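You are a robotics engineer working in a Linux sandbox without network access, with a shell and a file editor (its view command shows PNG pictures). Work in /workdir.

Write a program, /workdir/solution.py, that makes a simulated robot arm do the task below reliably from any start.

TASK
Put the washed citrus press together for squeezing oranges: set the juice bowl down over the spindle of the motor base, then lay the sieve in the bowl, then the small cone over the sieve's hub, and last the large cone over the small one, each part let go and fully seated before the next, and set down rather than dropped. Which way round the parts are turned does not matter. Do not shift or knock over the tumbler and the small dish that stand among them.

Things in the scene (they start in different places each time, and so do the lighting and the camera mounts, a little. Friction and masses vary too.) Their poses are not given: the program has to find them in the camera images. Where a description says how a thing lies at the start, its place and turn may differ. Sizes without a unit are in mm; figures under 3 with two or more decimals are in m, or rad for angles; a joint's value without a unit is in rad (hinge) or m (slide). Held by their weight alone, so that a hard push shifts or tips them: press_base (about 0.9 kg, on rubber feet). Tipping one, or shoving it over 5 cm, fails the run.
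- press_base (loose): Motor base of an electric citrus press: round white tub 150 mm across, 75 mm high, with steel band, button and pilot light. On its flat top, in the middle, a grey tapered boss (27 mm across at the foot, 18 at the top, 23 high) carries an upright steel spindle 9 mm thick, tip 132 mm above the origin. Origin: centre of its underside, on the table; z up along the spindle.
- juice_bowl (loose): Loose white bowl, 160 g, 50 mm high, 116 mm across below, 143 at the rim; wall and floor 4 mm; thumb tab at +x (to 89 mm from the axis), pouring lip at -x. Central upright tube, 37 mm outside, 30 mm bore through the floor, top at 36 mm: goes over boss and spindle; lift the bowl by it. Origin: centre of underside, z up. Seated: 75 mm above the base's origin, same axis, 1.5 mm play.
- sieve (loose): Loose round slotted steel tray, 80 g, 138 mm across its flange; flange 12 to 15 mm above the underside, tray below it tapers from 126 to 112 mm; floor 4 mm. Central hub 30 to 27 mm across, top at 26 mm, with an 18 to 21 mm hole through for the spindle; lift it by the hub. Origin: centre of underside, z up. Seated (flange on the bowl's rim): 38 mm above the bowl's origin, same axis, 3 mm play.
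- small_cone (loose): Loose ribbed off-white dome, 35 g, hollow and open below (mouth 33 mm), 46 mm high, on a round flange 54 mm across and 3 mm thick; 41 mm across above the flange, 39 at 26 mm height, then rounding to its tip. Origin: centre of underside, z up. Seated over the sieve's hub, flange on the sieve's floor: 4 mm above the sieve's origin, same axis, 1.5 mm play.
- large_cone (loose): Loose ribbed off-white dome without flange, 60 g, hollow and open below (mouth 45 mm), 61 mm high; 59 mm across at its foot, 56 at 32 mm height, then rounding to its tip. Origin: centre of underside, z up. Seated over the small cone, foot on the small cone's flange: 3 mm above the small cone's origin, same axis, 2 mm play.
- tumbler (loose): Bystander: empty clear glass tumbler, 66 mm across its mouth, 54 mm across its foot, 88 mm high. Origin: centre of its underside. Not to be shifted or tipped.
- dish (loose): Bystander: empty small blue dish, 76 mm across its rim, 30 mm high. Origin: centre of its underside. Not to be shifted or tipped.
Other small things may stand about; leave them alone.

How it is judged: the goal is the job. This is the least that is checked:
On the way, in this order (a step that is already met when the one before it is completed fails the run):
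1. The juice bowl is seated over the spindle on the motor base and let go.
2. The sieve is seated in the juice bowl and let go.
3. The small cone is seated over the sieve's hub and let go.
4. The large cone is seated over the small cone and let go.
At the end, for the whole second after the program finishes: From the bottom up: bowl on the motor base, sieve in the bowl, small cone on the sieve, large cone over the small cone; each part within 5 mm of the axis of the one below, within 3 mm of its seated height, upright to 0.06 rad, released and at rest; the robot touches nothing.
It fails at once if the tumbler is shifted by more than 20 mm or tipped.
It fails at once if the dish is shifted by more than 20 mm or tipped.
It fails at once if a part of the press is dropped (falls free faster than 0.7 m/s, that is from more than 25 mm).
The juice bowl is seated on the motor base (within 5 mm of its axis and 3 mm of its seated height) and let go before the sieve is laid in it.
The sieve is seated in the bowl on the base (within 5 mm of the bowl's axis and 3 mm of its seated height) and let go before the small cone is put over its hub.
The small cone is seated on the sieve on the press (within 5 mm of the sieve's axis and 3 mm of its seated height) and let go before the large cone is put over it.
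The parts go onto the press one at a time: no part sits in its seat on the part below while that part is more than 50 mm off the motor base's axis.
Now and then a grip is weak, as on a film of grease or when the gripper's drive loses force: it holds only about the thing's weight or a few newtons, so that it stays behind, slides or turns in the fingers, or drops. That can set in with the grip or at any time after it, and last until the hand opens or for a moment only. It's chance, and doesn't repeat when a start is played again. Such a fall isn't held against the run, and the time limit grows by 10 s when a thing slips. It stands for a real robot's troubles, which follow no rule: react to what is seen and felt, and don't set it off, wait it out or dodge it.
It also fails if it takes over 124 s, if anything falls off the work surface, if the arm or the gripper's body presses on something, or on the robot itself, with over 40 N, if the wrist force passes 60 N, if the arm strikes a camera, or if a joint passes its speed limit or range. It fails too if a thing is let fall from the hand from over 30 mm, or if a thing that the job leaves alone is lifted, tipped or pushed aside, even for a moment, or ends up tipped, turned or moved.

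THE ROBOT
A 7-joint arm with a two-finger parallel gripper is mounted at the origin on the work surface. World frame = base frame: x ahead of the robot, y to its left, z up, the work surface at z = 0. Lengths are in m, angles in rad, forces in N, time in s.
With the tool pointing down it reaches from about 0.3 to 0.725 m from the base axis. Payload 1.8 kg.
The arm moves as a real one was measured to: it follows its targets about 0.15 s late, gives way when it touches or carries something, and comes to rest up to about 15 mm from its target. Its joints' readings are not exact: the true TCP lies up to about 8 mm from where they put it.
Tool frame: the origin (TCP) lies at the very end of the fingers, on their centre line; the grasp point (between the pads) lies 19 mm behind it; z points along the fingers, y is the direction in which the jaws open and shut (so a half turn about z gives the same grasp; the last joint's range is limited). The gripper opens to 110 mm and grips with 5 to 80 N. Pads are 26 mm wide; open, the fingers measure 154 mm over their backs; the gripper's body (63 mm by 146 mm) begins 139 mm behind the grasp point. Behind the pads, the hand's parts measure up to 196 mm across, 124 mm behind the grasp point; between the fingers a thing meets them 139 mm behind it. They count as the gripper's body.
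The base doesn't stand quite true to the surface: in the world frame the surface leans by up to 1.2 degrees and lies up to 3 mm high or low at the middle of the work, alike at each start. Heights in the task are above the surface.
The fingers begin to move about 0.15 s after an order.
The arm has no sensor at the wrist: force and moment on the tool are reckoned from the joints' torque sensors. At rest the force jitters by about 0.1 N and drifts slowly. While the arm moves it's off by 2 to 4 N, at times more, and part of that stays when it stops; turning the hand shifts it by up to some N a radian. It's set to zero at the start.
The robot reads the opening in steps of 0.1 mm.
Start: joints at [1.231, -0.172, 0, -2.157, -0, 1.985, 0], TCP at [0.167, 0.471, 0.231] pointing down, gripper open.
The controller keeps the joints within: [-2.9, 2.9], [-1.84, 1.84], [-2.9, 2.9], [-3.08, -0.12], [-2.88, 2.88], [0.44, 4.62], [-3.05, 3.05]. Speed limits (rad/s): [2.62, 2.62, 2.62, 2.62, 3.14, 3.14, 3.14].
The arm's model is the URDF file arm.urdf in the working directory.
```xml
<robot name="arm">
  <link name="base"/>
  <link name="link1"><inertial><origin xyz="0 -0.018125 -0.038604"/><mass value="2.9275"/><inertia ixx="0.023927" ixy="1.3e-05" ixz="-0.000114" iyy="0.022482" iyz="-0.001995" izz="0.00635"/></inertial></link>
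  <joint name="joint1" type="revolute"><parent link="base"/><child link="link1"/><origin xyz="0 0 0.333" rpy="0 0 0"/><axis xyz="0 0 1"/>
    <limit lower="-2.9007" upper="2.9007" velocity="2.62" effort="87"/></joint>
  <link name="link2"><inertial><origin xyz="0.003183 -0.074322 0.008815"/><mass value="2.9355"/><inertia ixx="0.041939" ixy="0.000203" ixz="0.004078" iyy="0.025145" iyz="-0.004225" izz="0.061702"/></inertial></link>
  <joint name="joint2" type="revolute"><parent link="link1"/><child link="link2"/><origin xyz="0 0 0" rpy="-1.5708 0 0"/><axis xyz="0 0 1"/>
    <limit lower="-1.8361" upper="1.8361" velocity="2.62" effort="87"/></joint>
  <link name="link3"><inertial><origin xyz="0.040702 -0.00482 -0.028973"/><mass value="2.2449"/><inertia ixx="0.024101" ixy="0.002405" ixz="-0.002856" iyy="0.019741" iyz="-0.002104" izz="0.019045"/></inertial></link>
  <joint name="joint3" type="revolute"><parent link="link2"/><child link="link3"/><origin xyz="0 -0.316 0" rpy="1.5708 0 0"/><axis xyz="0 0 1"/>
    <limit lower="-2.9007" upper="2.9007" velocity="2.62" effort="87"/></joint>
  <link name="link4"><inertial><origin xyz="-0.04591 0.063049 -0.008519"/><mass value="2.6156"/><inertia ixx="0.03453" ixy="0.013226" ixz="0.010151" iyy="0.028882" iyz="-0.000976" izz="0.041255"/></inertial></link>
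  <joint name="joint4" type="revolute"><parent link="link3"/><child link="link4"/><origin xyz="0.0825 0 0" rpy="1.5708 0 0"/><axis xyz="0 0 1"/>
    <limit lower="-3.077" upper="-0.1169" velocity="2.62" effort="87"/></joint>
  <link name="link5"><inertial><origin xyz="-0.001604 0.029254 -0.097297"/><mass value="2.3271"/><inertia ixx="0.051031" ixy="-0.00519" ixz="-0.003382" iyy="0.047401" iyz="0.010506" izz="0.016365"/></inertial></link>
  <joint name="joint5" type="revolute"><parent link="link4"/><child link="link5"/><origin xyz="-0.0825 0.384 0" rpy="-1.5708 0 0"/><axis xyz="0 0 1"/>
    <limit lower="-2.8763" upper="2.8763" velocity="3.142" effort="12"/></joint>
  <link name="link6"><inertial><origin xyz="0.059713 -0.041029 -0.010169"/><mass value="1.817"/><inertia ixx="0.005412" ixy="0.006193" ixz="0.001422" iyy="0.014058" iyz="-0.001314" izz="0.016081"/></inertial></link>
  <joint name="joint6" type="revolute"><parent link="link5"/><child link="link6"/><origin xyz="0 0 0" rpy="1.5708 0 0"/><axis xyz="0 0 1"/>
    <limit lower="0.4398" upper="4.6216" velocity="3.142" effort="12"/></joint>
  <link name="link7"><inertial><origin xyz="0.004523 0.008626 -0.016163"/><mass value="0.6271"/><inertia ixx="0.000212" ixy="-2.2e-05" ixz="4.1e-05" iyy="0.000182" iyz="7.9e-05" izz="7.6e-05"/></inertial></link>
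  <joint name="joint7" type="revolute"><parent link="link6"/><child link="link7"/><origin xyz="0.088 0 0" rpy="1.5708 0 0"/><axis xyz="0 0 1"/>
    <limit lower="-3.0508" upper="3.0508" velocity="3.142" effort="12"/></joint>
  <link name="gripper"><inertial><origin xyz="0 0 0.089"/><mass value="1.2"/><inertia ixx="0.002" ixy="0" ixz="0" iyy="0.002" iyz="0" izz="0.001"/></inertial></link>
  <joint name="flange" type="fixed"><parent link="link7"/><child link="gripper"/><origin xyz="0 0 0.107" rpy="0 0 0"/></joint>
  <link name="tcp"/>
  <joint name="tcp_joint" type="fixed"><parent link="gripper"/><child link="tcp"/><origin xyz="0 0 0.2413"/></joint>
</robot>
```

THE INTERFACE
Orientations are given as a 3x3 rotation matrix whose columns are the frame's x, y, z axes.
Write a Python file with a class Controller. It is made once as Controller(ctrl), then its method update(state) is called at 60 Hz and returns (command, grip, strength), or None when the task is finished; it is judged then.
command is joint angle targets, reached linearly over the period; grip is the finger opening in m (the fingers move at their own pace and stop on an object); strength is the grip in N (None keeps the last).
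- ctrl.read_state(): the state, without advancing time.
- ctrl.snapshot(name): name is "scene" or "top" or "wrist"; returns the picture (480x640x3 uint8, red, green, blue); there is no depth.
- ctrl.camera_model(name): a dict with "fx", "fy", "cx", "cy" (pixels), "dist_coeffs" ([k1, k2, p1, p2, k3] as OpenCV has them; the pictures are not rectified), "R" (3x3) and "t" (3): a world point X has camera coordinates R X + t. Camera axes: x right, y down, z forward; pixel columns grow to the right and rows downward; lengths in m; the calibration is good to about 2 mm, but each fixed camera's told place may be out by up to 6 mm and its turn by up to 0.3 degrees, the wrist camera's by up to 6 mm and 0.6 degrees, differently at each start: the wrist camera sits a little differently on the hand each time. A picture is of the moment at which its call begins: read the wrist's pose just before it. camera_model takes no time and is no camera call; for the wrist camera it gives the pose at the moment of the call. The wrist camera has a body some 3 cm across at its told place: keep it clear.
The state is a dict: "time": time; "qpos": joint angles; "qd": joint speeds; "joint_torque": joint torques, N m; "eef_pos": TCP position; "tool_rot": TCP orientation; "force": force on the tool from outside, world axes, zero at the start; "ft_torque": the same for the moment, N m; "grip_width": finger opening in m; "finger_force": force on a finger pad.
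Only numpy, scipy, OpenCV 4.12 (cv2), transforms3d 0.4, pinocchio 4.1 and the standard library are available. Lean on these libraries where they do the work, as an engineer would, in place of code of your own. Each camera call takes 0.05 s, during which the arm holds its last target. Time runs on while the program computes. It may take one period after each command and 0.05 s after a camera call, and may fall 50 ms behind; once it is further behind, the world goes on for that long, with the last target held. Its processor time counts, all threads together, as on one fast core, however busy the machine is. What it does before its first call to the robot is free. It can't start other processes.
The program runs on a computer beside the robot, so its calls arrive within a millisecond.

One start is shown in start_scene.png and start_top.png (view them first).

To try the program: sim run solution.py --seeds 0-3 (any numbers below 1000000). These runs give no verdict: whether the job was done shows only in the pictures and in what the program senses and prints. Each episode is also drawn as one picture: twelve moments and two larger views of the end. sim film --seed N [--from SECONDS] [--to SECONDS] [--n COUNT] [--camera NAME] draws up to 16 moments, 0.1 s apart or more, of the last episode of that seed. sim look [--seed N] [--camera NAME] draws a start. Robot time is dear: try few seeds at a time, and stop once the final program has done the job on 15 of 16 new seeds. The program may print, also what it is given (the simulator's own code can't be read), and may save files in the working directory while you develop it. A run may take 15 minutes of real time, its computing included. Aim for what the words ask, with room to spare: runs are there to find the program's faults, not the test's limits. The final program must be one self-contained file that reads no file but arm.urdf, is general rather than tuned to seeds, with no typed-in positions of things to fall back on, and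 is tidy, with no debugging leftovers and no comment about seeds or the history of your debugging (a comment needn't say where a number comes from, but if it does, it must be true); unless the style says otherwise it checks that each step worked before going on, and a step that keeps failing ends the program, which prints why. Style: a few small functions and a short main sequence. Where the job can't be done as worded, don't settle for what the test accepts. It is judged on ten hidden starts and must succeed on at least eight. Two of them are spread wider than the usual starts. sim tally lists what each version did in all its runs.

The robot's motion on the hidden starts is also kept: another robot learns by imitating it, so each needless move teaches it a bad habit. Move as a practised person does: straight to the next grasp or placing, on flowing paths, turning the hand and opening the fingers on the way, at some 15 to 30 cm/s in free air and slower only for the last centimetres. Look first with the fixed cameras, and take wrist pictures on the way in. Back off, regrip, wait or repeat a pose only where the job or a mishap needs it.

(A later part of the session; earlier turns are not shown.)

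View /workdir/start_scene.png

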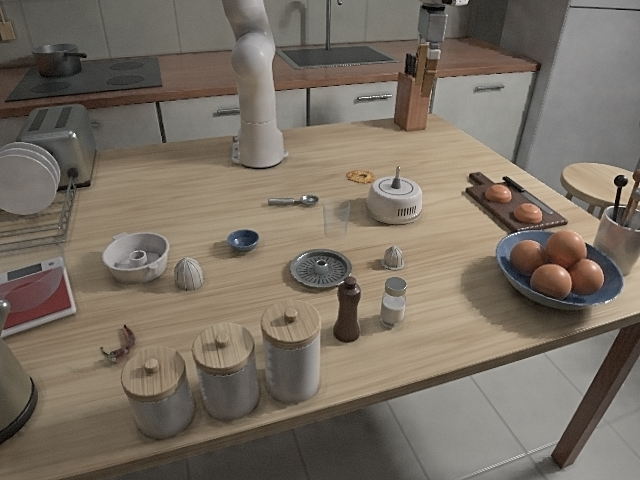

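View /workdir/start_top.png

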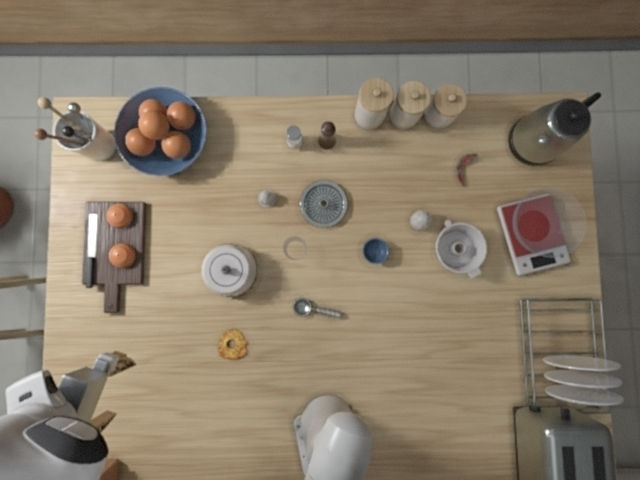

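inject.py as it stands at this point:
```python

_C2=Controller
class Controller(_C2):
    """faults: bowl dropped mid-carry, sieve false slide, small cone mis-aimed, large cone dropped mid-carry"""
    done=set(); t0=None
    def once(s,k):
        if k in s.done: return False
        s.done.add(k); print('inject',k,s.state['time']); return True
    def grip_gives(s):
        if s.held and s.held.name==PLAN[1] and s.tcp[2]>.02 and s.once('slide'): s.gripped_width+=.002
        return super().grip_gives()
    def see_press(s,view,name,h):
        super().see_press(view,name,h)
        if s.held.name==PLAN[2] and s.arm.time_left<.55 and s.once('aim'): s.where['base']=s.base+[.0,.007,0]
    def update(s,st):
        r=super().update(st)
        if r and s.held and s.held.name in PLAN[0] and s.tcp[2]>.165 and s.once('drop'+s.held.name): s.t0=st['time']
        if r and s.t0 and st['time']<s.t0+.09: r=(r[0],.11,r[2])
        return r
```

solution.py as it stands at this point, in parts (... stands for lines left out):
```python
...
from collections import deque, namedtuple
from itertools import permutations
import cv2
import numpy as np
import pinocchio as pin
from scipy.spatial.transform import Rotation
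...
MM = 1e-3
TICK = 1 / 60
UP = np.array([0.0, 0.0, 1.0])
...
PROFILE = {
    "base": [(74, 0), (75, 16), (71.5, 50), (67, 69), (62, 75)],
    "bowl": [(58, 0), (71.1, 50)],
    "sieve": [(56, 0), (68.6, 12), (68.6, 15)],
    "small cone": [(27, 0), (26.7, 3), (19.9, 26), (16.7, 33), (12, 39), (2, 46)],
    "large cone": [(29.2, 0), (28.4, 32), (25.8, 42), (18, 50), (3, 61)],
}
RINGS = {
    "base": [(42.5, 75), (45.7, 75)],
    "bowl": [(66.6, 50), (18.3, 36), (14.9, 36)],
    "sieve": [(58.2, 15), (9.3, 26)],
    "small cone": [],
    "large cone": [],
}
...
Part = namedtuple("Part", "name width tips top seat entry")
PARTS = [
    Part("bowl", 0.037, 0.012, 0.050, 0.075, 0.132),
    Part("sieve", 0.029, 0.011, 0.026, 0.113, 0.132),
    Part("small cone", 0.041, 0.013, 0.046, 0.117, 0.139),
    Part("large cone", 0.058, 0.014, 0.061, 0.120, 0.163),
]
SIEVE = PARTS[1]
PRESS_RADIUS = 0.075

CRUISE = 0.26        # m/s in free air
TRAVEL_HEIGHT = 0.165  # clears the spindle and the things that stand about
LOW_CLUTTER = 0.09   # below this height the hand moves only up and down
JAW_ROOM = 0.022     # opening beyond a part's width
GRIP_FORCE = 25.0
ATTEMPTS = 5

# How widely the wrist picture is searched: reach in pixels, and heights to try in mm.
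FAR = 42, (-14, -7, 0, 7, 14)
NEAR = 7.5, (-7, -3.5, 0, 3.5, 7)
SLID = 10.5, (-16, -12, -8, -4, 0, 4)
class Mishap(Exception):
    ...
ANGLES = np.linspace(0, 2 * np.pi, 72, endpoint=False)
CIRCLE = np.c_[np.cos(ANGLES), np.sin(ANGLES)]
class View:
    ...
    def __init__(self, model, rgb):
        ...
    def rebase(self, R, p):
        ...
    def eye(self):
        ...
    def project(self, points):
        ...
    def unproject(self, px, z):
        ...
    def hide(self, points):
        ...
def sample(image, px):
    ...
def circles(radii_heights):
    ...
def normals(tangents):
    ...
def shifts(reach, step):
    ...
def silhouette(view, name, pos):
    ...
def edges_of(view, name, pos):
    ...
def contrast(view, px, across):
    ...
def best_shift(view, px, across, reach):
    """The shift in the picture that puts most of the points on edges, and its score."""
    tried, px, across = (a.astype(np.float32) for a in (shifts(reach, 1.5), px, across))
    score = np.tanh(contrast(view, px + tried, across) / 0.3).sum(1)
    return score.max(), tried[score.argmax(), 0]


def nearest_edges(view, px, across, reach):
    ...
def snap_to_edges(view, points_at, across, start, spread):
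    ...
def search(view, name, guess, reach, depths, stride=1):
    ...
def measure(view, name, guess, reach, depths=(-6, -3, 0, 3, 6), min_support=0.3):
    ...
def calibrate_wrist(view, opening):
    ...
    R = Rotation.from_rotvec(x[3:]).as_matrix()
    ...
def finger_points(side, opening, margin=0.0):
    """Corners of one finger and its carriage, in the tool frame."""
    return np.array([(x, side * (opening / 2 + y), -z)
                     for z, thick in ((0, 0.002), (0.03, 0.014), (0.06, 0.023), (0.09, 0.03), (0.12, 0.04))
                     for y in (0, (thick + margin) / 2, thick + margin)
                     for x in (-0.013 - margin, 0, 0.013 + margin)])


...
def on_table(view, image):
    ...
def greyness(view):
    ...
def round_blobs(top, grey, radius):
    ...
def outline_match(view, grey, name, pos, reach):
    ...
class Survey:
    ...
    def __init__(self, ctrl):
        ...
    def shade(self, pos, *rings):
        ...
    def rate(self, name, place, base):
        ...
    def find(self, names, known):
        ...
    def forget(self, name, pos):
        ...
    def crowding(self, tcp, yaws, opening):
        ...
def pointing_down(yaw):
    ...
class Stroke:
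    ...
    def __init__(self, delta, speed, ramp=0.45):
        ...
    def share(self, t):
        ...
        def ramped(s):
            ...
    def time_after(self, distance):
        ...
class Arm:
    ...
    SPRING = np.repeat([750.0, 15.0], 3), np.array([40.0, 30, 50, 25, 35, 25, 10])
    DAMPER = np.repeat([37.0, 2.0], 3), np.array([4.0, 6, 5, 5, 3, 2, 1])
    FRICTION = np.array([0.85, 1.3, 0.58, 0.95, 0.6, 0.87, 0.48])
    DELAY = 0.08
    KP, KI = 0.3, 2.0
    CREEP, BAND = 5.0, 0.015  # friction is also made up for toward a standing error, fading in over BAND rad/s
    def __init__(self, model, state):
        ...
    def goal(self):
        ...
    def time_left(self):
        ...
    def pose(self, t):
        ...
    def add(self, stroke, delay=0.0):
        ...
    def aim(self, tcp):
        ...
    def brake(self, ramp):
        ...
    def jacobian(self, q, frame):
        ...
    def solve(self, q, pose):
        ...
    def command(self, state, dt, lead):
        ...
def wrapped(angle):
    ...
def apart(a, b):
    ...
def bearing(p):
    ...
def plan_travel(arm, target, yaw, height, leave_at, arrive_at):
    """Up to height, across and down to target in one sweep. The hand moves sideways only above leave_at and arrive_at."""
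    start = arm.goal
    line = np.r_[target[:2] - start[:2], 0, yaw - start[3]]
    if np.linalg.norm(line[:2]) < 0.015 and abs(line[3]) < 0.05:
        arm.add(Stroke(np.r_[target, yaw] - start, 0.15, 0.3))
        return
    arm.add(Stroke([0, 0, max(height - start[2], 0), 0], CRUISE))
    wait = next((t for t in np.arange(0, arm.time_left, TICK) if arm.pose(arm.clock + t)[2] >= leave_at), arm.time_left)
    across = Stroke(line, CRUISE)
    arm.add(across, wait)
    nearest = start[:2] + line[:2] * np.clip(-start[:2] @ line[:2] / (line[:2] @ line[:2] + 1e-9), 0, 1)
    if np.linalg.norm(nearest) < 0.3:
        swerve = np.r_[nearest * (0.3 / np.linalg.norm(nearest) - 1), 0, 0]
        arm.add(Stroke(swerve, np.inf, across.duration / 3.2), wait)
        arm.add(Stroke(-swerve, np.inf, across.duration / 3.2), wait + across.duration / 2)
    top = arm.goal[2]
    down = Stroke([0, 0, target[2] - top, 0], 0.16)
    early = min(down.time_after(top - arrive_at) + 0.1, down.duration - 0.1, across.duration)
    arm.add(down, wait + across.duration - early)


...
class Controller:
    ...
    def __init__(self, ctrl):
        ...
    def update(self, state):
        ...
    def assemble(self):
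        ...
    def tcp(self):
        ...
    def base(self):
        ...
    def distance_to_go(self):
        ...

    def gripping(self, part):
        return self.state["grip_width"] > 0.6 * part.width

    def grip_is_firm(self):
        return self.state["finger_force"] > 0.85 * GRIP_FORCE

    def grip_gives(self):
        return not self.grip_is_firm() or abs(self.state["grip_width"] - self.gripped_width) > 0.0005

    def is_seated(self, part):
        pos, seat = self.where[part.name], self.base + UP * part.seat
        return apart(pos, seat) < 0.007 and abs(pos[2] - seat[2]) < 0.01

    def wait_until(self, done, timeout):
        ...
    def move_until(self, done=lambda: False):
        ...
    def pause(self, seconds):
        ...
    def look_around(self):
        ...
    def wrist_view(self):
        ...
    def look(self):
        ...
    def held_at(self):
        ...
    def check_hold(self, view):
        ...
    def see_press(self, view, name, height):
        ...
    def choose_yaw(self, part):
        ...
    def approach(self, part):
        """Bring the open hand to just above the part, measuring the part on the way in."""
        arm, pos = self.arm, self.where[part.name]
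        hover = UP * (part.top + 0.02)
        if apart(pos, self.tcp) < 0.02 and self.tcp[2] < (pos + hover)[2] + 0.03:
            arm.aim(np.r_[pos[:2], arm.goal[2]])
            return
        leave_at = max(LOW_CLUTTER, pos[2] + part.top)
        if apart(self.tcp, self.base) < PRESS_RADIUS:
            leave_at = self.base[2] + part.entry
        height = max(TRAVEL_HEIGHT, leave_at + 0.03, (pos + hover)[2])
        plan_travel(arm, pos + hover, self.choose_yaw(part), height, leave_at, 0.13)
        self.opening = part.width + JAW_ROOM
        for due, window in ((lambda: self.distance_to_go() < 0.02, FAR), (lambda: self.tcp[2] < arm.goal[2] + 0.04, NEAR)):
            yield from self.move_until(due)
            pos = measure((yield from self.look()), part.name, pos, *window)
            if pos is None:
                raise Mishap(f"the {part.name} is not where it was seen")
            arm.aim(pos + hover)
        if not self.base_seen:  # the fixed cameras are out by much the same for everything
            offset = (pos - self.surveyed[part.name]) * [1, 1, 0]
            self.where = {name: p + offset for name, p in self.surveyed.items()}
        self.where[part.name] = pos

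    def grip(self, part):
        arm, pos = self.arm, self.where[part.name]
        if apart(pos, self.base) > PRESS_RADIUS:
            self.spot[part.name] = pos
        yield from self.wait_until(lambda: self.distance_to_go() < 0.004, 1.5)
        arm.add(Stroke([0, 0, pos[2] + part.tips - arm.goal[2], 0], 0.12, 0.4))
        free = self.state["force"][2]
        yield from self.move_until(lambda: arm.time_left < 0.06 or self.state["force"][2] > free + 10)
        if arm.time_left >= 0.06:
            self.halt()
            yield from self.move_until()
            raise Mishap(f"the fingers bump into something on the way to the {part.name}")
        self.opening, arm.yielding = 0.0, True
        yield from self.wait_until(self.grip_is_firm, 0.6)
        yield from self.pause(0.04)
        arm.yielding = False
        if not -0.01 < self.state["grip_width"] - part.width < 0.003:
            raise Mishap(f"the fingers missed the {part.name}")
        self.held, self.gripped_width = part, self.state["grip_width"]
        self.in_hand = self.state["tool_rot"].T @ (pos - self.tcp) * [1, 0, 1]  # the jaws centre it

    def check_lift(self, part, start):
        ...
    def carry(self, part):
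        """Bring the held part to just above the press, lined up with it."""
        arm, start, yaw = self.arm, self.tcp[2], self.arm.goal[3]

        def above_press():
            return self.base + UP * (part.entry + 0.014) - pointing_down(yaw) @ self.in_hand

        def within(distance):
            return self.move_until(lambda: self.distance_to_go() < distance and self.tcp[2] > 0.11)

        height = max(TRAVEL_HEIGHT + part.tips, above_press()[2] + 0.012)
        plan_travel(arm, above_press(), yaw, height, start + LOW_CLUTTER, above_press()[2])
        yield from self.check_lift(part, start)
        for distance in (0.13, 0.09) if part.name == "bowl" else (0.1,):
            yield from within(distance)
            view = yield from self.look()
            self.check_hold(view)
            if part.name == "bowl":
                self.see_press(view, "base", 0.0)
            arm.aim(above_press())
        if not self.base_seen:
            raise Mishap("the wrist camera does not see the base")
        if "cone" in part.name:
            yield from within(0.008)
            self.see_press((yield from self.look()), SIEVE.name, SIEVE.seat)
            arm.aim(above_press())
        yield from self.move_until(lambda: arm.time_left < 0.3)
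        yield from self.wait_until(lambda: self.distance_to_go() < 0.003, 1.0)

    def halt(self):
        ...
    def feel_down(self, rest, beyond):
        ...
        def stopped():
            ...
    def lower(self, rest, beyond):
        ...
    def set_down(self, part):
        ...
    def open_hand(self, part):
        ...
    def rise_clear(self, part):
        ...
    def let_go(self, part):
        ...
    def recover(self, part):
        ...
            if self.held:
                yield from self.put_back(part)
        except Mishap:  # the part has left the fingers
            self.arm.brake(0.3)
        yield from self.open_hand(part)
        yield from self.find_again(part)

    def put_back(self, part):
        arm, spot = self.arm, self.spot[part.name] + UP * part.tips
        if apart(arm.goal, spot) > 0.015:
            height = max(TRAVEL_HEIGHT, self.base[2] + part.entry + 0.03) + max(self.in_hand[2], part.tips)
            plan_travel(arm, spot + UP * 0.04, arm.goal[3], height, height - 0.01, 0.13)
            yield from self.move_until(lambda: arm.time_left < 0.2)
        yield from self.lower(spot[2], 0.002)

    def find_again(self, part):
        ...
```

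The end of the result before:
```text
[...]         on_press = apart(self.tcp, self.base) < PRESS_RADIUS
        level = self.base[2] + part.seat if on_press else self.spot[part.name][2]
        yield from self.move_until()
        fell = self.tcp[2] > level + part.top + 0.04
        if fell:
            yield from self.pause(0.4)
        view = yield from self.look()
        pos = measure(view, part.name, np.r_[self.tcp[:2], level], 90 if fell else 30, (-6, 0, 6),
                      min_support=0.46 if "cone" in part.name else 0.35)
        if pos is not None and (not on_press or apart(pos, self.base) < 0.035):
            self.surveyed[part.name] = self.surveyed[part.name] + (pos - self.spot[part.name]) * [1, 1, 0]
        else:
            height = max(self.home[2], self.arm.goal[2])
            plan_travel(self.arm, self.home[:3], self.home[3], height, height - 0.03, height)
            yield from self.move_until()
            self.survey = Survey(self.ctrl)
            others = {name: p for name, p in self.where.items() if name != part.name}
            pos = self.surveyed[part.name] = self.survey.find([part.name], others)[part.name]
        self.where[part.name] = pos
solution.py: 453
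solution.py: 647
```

```bash
cd /workdir; python - <<'E'
s=open('solution.py').read()
def rep(a,b):
    global s
    assert a in s,a
    s=s.replace(a,b)
rep('''        for due, window in ((lambda: self.distance_to_go() < 0.02, FAR), (lambda: self.tcp[2] < arm.goal[2] + 0.04, NEAR)):
''','''        looks = (lambda: self.distance_to_go() < 0.02, FAR), (lambda: self.tcp[2] < arm.goal[2] + 0.04, NEAR)
        for due, window in looks:
''')
rep('''"""Up to height, across and down to target in one sweep. The hand moves sideways only above leave_at and arrive_at."""''','''"""Up to height, across and down to target in one sweep, moving sideways only above leave_at and arrive_at."""''')
rep('''        plan_travel(arm, above_press(), yaw, height, start + LOW_CLUTTER, above_press()[2])
''','''        beside_press = "cone" in part.name and apart(self.tcp, self.base) < 2 * PRESS_RADIUS
        leave_at = start + (part.seat if beside_press else LOW_CLUTTER)
        plan_travel(arm, above_press(), yaw, height, leave_at, above_press()[2])
''')
rep('''CRUISE = 0.26        # m/s in free air
TRAVEL_HEIGHT = 0.165  # clears the spindle and the things that stand about
LOW_CLUTTER = 0.09   # below this height the hand moves only up and down
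JAW_ROOM = 0.022     # opening''','''CRUISE = 0.26          # m/s in free air
TRAVEL_HEIGHT = 0.165  # clears the spindle and the things that stand about
LOW_CLUTTER = 0.09     # a part is lifted this far before it moves sideways
JAW_ROOM = 0.022       # opening''')
rep('''    """The shift in the picture that puts most of the points on edges, and its score."""''','''    """The score and the shift in the picture that puts most of the points on edges."""''')
rep('''    """Corners of one finger and its carriage, in the tool frame."""''','''    """Points that span one finger, in the tool frame, grown outward by margin."""''')
rep('''    def grip_gives(self):
''','''    def grip_gives(self):
        """A sound grip keeps both its force and its width."""
''')
rep('''    def grip(self, part):
''','''    def grip(self, part):
        """Go down around the part and close the fingers on it."""
''')
rep('''    def put_back(self, part):
''','''    def put_back(self, part):
        """Stand the held part where it was taken from."""
''')
open('solution.py','w').write(s)
E
sed -n 320,506p solution.py
(cat solution.py devtail.py inject.py; echo "PLAN=(('large cone',),'bowl','small cone')") > dev2.py; sed -i 's/s.tcp\[2\]>.165 and/s.tcp[2]>.13 and/' dev2.py; sim run dev2.py --seeds 18; python rep.py | head -1
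```

View /workdir/a.png

```text


# ---------------------------------------------------------------- the arm

def pointing_down(yaw):
    c, s = np.cos(yaw), np.sin(yaw)
    return np.array([[c, s, 0], [s, -c, 0], [0, 0, -1]])


class Stroke:
    """A smooth move by delta = (x, y, z, yaw). Strokes that overlap in time add up to a flowing path."""

    def __init__(self, delta, speed, ramp=0.45):
        self.delta, self.ramp, self.start = np.asarray(delta, float), ramp, 0.0
        self.span = max(np.linalg.norm(self.delta[:3]) / speed, abs(self.delta[3]) / 1.4, 0.6 * ramp)
        self.duration = self.span + ramp

    def share(self, t):
        """Share of the stroke that is done t seconds after its start."""
        def ramped(s):
            u = np.clip(s / self.ramp, 0, 1)
            return self.ramp * (u ** 3 - u ** 4 / 2) + np.maximum(s - self.ramp, 0)
        return (ramped(t) - ramped(t - self.span)) / self.span

    def time_after(self, distance):
        t = np.linspace(0, self.duration, 60)
        return np.interp(distance, self.share(t) * np.linalg.norm(self.delta[:3]), t)


class Arm:
    """Follows the sum of its strokes, making up for the servo's lag, sag and friction."""

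    # The servo's spring, damper (at the flange and in the joints), friction and delay, identified from logged motion.
    SPRING = np.repeat([750.0, 15.0], 3), np.array([40.0, 30, 50, 25, 35, 25, 10])
    DAMPER = np.repeat([37.0, 2.0], 3), np.array([4.0, 6, 5, 5, 3, 2, 1])
    FRICTION = np.array([0.85, 1.3, 0.58, 0.95, 0.6, 0.87, 0.48])
    DELAY = 0.08
    KP, KI = 0.3, 2.0
    CREEP, BAND = 5.0, 0.015  # friction is also made up for toward a standing error, fading in over BAND rad/s

    def __init__(self, model, state):
        self.model, self.data = model, model.createData()
        self.tcp, self.flange = model.getFrameId("tcp"), model.getFrameId("gripper")
        R = state["tool_rot"]
        self.origin = np.r_[state["eef_pos"], np.arctan2(R[1, 0], R[0, 0])]
        self.strokes, self.clock, self.dt = [], 0.0, TICK
        self.q = self.solve(state["qpos"], self.origin)
        self.qd, self.bias = np.zeros(7), np.zeros(7)
        self.history = deque([(0.0, self.q)], maxlen=12)
        self.behind = np.zeros(3)  # from the TCP to where it should be by now
        self.yielding = False      # in contact: do not fight what pushes the hand

    @property
    def goal(self):
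        return self.origin + sum(s.delta for s in self.strokes)

    @property
    def time_left(self):
        return max((s.start + s.duration - self.clock for s in self.strokes), default=0.0)

    def pose(self, t):
        return self.origin + sum(s.delta * s.share(t - s.start) for s in self.strokes)

    def add(self, stroke, delay=0.0):
        stroke.start = self.clock + delay
        self.strokes.append(stroke)

    def aim(self, tcp):
        """Bend the present path to end at tcp."""
        self.add(Stroke(np.r_[tcp - self.goal[:3], 0], 0.1, ramp=0.2))

    def brake(self, ramp):
        """Drop the planned strokes and come smoothly to rest."""
        here = self.pose(self.clock)
        velocity = (here - self.pose(self.clock - TICK)) / TICK
        run_out = Stroke(velocity * ramp, np.inf, ramp)
        run_out.span, run_out.duration = ramp, 2 * ramp
        self.origin, self.strokes = here - run_out.delta / 2, []
        self.add(run_out, -ramp)

    def jacobian(self, q, frame):
        return pin.computeFrameJacobian(self.model, self.data, q, frame, pin.LOCAL_WORLD_ALIGNED)

    def solve(self, q, pose):
        """Inverse kinematics from q, with the elbow kept upright."""
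        q, moving = q.copy(), [0, 1, 3, 4, 5, 6]
        for _ in range(3):
            jac = self.jacobian(q, self.tcp)[:, moving]
            at = pin.updateFramePlacement(self.model, self.data, self.tcp)
            error = np.r_[pose[:3] - at.translation, pin.log3(pointing_down(pose[3]) @ at.rotation.T)]
            q[moving] += np.linalg.solve(jac.T @ jac + 1e-5 * np.eye(6), jac.T @ error)
        return np.clip(q, self.model.lowerPositionLimit + 0.05, self.model.upperPositionLimit - 0.05)

    def command(self, state, dt, lead):
        """Joint targets for the next period, dt after the last ones; lead runs ahead for a pause to come."""
        self.clock += dt
        times, past = zip(*self.history)
        due = [np.interp(self.clock - TICK - self.DELAY, times, joint) for joint in np.transpose(past)]
        error = due - state["qpos"]
        q = self.solve(self.q, self.pose(self.clock))
        qd = (q - self.q) / dt
        qdd = (qd - self.qd) / max(dt, self.dt)
        self.q, self.qd, self.dt = q, qd, dt
        self.history.append((self.clock, q))
        self.origin = self.origin + sum(s.delta for s in self.strokes if s.start + s.duration <= self.clock)
        self.strokes = [s for s in self.strokes if s.start + s.duration > self.clock]

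        self.behind = self.jacobian(q, self.tcp)[:3] @ error
        jac = self.jacobian(q, self.flange)
        spring, damper = (jac.T * at_flange @ jac + np.diag(in_joints)
                          for at_flange, in_joints in (self.SPRING, self.DAMPER))
        if self.yielding:
            error = np.zeros(7)
        self.bias += self.KI * spring @ error * min(dt, 2 * TICK)
        torque = (damper @ qd + pin.crba(self.model, self.data, q) @ qdd + self.bias
                  + self.FRICTION * np.tanh((qd + self.CREEP * error) / self.BAND))
        return q + lead * qd + self.KP * error + np.linalg.solve(spring, torque)


def wrapped(angle):
    return (angle + np.pi) % (2 * np.pi) - np.pi


def apart(a, b):
    """Horizontal distance."""
    return np.hypot(a[0] - b[0], a[1] - b[1])


def bearing(p):
    return np.arctan2(p[1], p[0])


def plan_travel(arm, target, yaw, height, leave_at, arrive_at):
    """Up to height, across and down to target in one sweep, moving sideways only above leave_at and arrive_at."""
    start = arm.goal
    line = np.r_[target[:2] - start[:2], 0, yaw - start[3]]
    if np.linalg.norm(line[:2]) < 0.015 and abs(line[3]) < 0.05:
        arm.add(Stroke(np.r_[target, yaw] - start, 0.15, 0.3))
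        return
    arm.add(Stroke([0, 0, max(height - start[2], 0), 0], CRUISE))
    wait = next((t for t in np.arange(0, arm.time_left, TICK) if arm.pose(arm.clock + t)[2] >= leave_at), arm.time_left)
    across = Stroke(line, CRUISE)
    arm.add(across, wait)
    nearest = start[:2] + line[:2] * np.clip(-start[:2] @ line[:2] / (line[:2] @ line[:2] + 1e-9), 0, 1)
    if np.linalg.norm(nearest) < 0.3:
        swerve = np.r_[nearest * (0.3 / np.linalg.norm(nearest) - 1), 0, 0]
        arm.add(Stroke(swerve, np.inf, across.duration / 3.2), wait)
        arm.add(Stroke(-swerve, np.inf, across.duration / 3.2), wait + across.duration / 2)
    top = arm.goal[2]
    down = Stroke([0, 0, target[2] - top, 0], 0.16)
    early = min(down.time_after(top - arrive_at) + 0.1, down.duration - 0.1, across.duration)
    arm.add(down, wait + across.duration - early)


# ---------------------------------------------------------------- the job

class Controller:
    """The steps are generators that yield once per control period."""

    def __init__(self, ctrl):
        model = pin.buildModelFromUrdf("arm.urdf")
        self.ctrl, self.state = ctrl, ctrl.read_state()
        self.arm = Arm(model, self.state)
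        self.home = self.arm.goal
        self.opening = self.state["grip_width"]
        self.last_time = -np.inf
        self.survey = self.mount = None
        self.surveyed = {}    # each thing's position by the fixed cameras
        self.where = {}       # its latest known position
        self.spot = {}        # where each part last stood on the table
        self.base_seen = False
        self.held = None      # the part in the hand
        self.in_hand = None   # its origin in the tool frame
        self.gripped_width = None
        self.steps = self.assemble()

    def update(self, state):
        self.state = state
        try:
            lead = next(self.steps) or 0.0
        except StopIteration:
            return None
        except Mishap as why:
            print(f"Giving up: {why}.")
            return None
        state = self.ctrl.read_state()
        dt = np.clip(state["time"] - self.last_time, TICK, 5 * TICK)
seed 18: ran (75.69 s, 0.29 s of it while the program computed)
  peaks (forces smoothed over 0.04 s; joint_speed as a share of its limit): {'wrist_N': 17.59, 'joint_speed': 0.29}
  printed:
    inject slide 5.05
    At 5.0 s the bowl slides in the fingers.
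    inject aim 22.35
    At 24.3 s the small cone catches above its seat.
    inject droplarge cone 36.3167
    At 36.7 s the large cone has turned in the fingers.
    At 44.1 s the fingers missed the large cone.
    At 52.7 s the fingers missed the large cone.
    At 61.1 s the fingers missed the large cone.
    At 69.6 s the fingers missed the large cone.
    Giving up: the large cone is not seated after 5 attempts.
    runs/r26440351.pkl
seed 18 drawn, picture: /workdir/pics/film_59_18.png
1 run
[((0.0), 'approach'), ((3.85), 'grip'), ((5.05), 'recover'), ((6.35), 'grip'), ((7.23), 'carry'), ((9.58), 'set_down'), ((10.83), 'let_go'), ((11.4), 'approach'), ((13.22), 'grip'), ((14.15), 'carry'), ((16.15), 'set_down'), ((17.12), 'let_go'), ((17.7), 'approach'), ((19.3), 'grip'), ((20.38), 'carry'), ((22.65), 'set_down'), ((24.33), 'recover'), ((28.62), 'grip'), ((29.52), 'carry'), ((31.75), 'set_down'), ((32.68), 'let_go'), ((33.27), 'approach'), ((34.35), 'grip'), ((35.55), 'carry'), ((36.72), 'recover'), ((39.87), 'approach'), ((42.57), 'grip'), ((44.08), 'recover'), ((48.6), 'approach'), ((51.48), 'grip'), ((52.67), 'recover'), ((57.05), 'approach'), ((59.88), 'grip'), ((61.15), 'recover'), ((65.5), 'approach'), ((68.37), 'grip'), ((69.62), 'recover')]
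```

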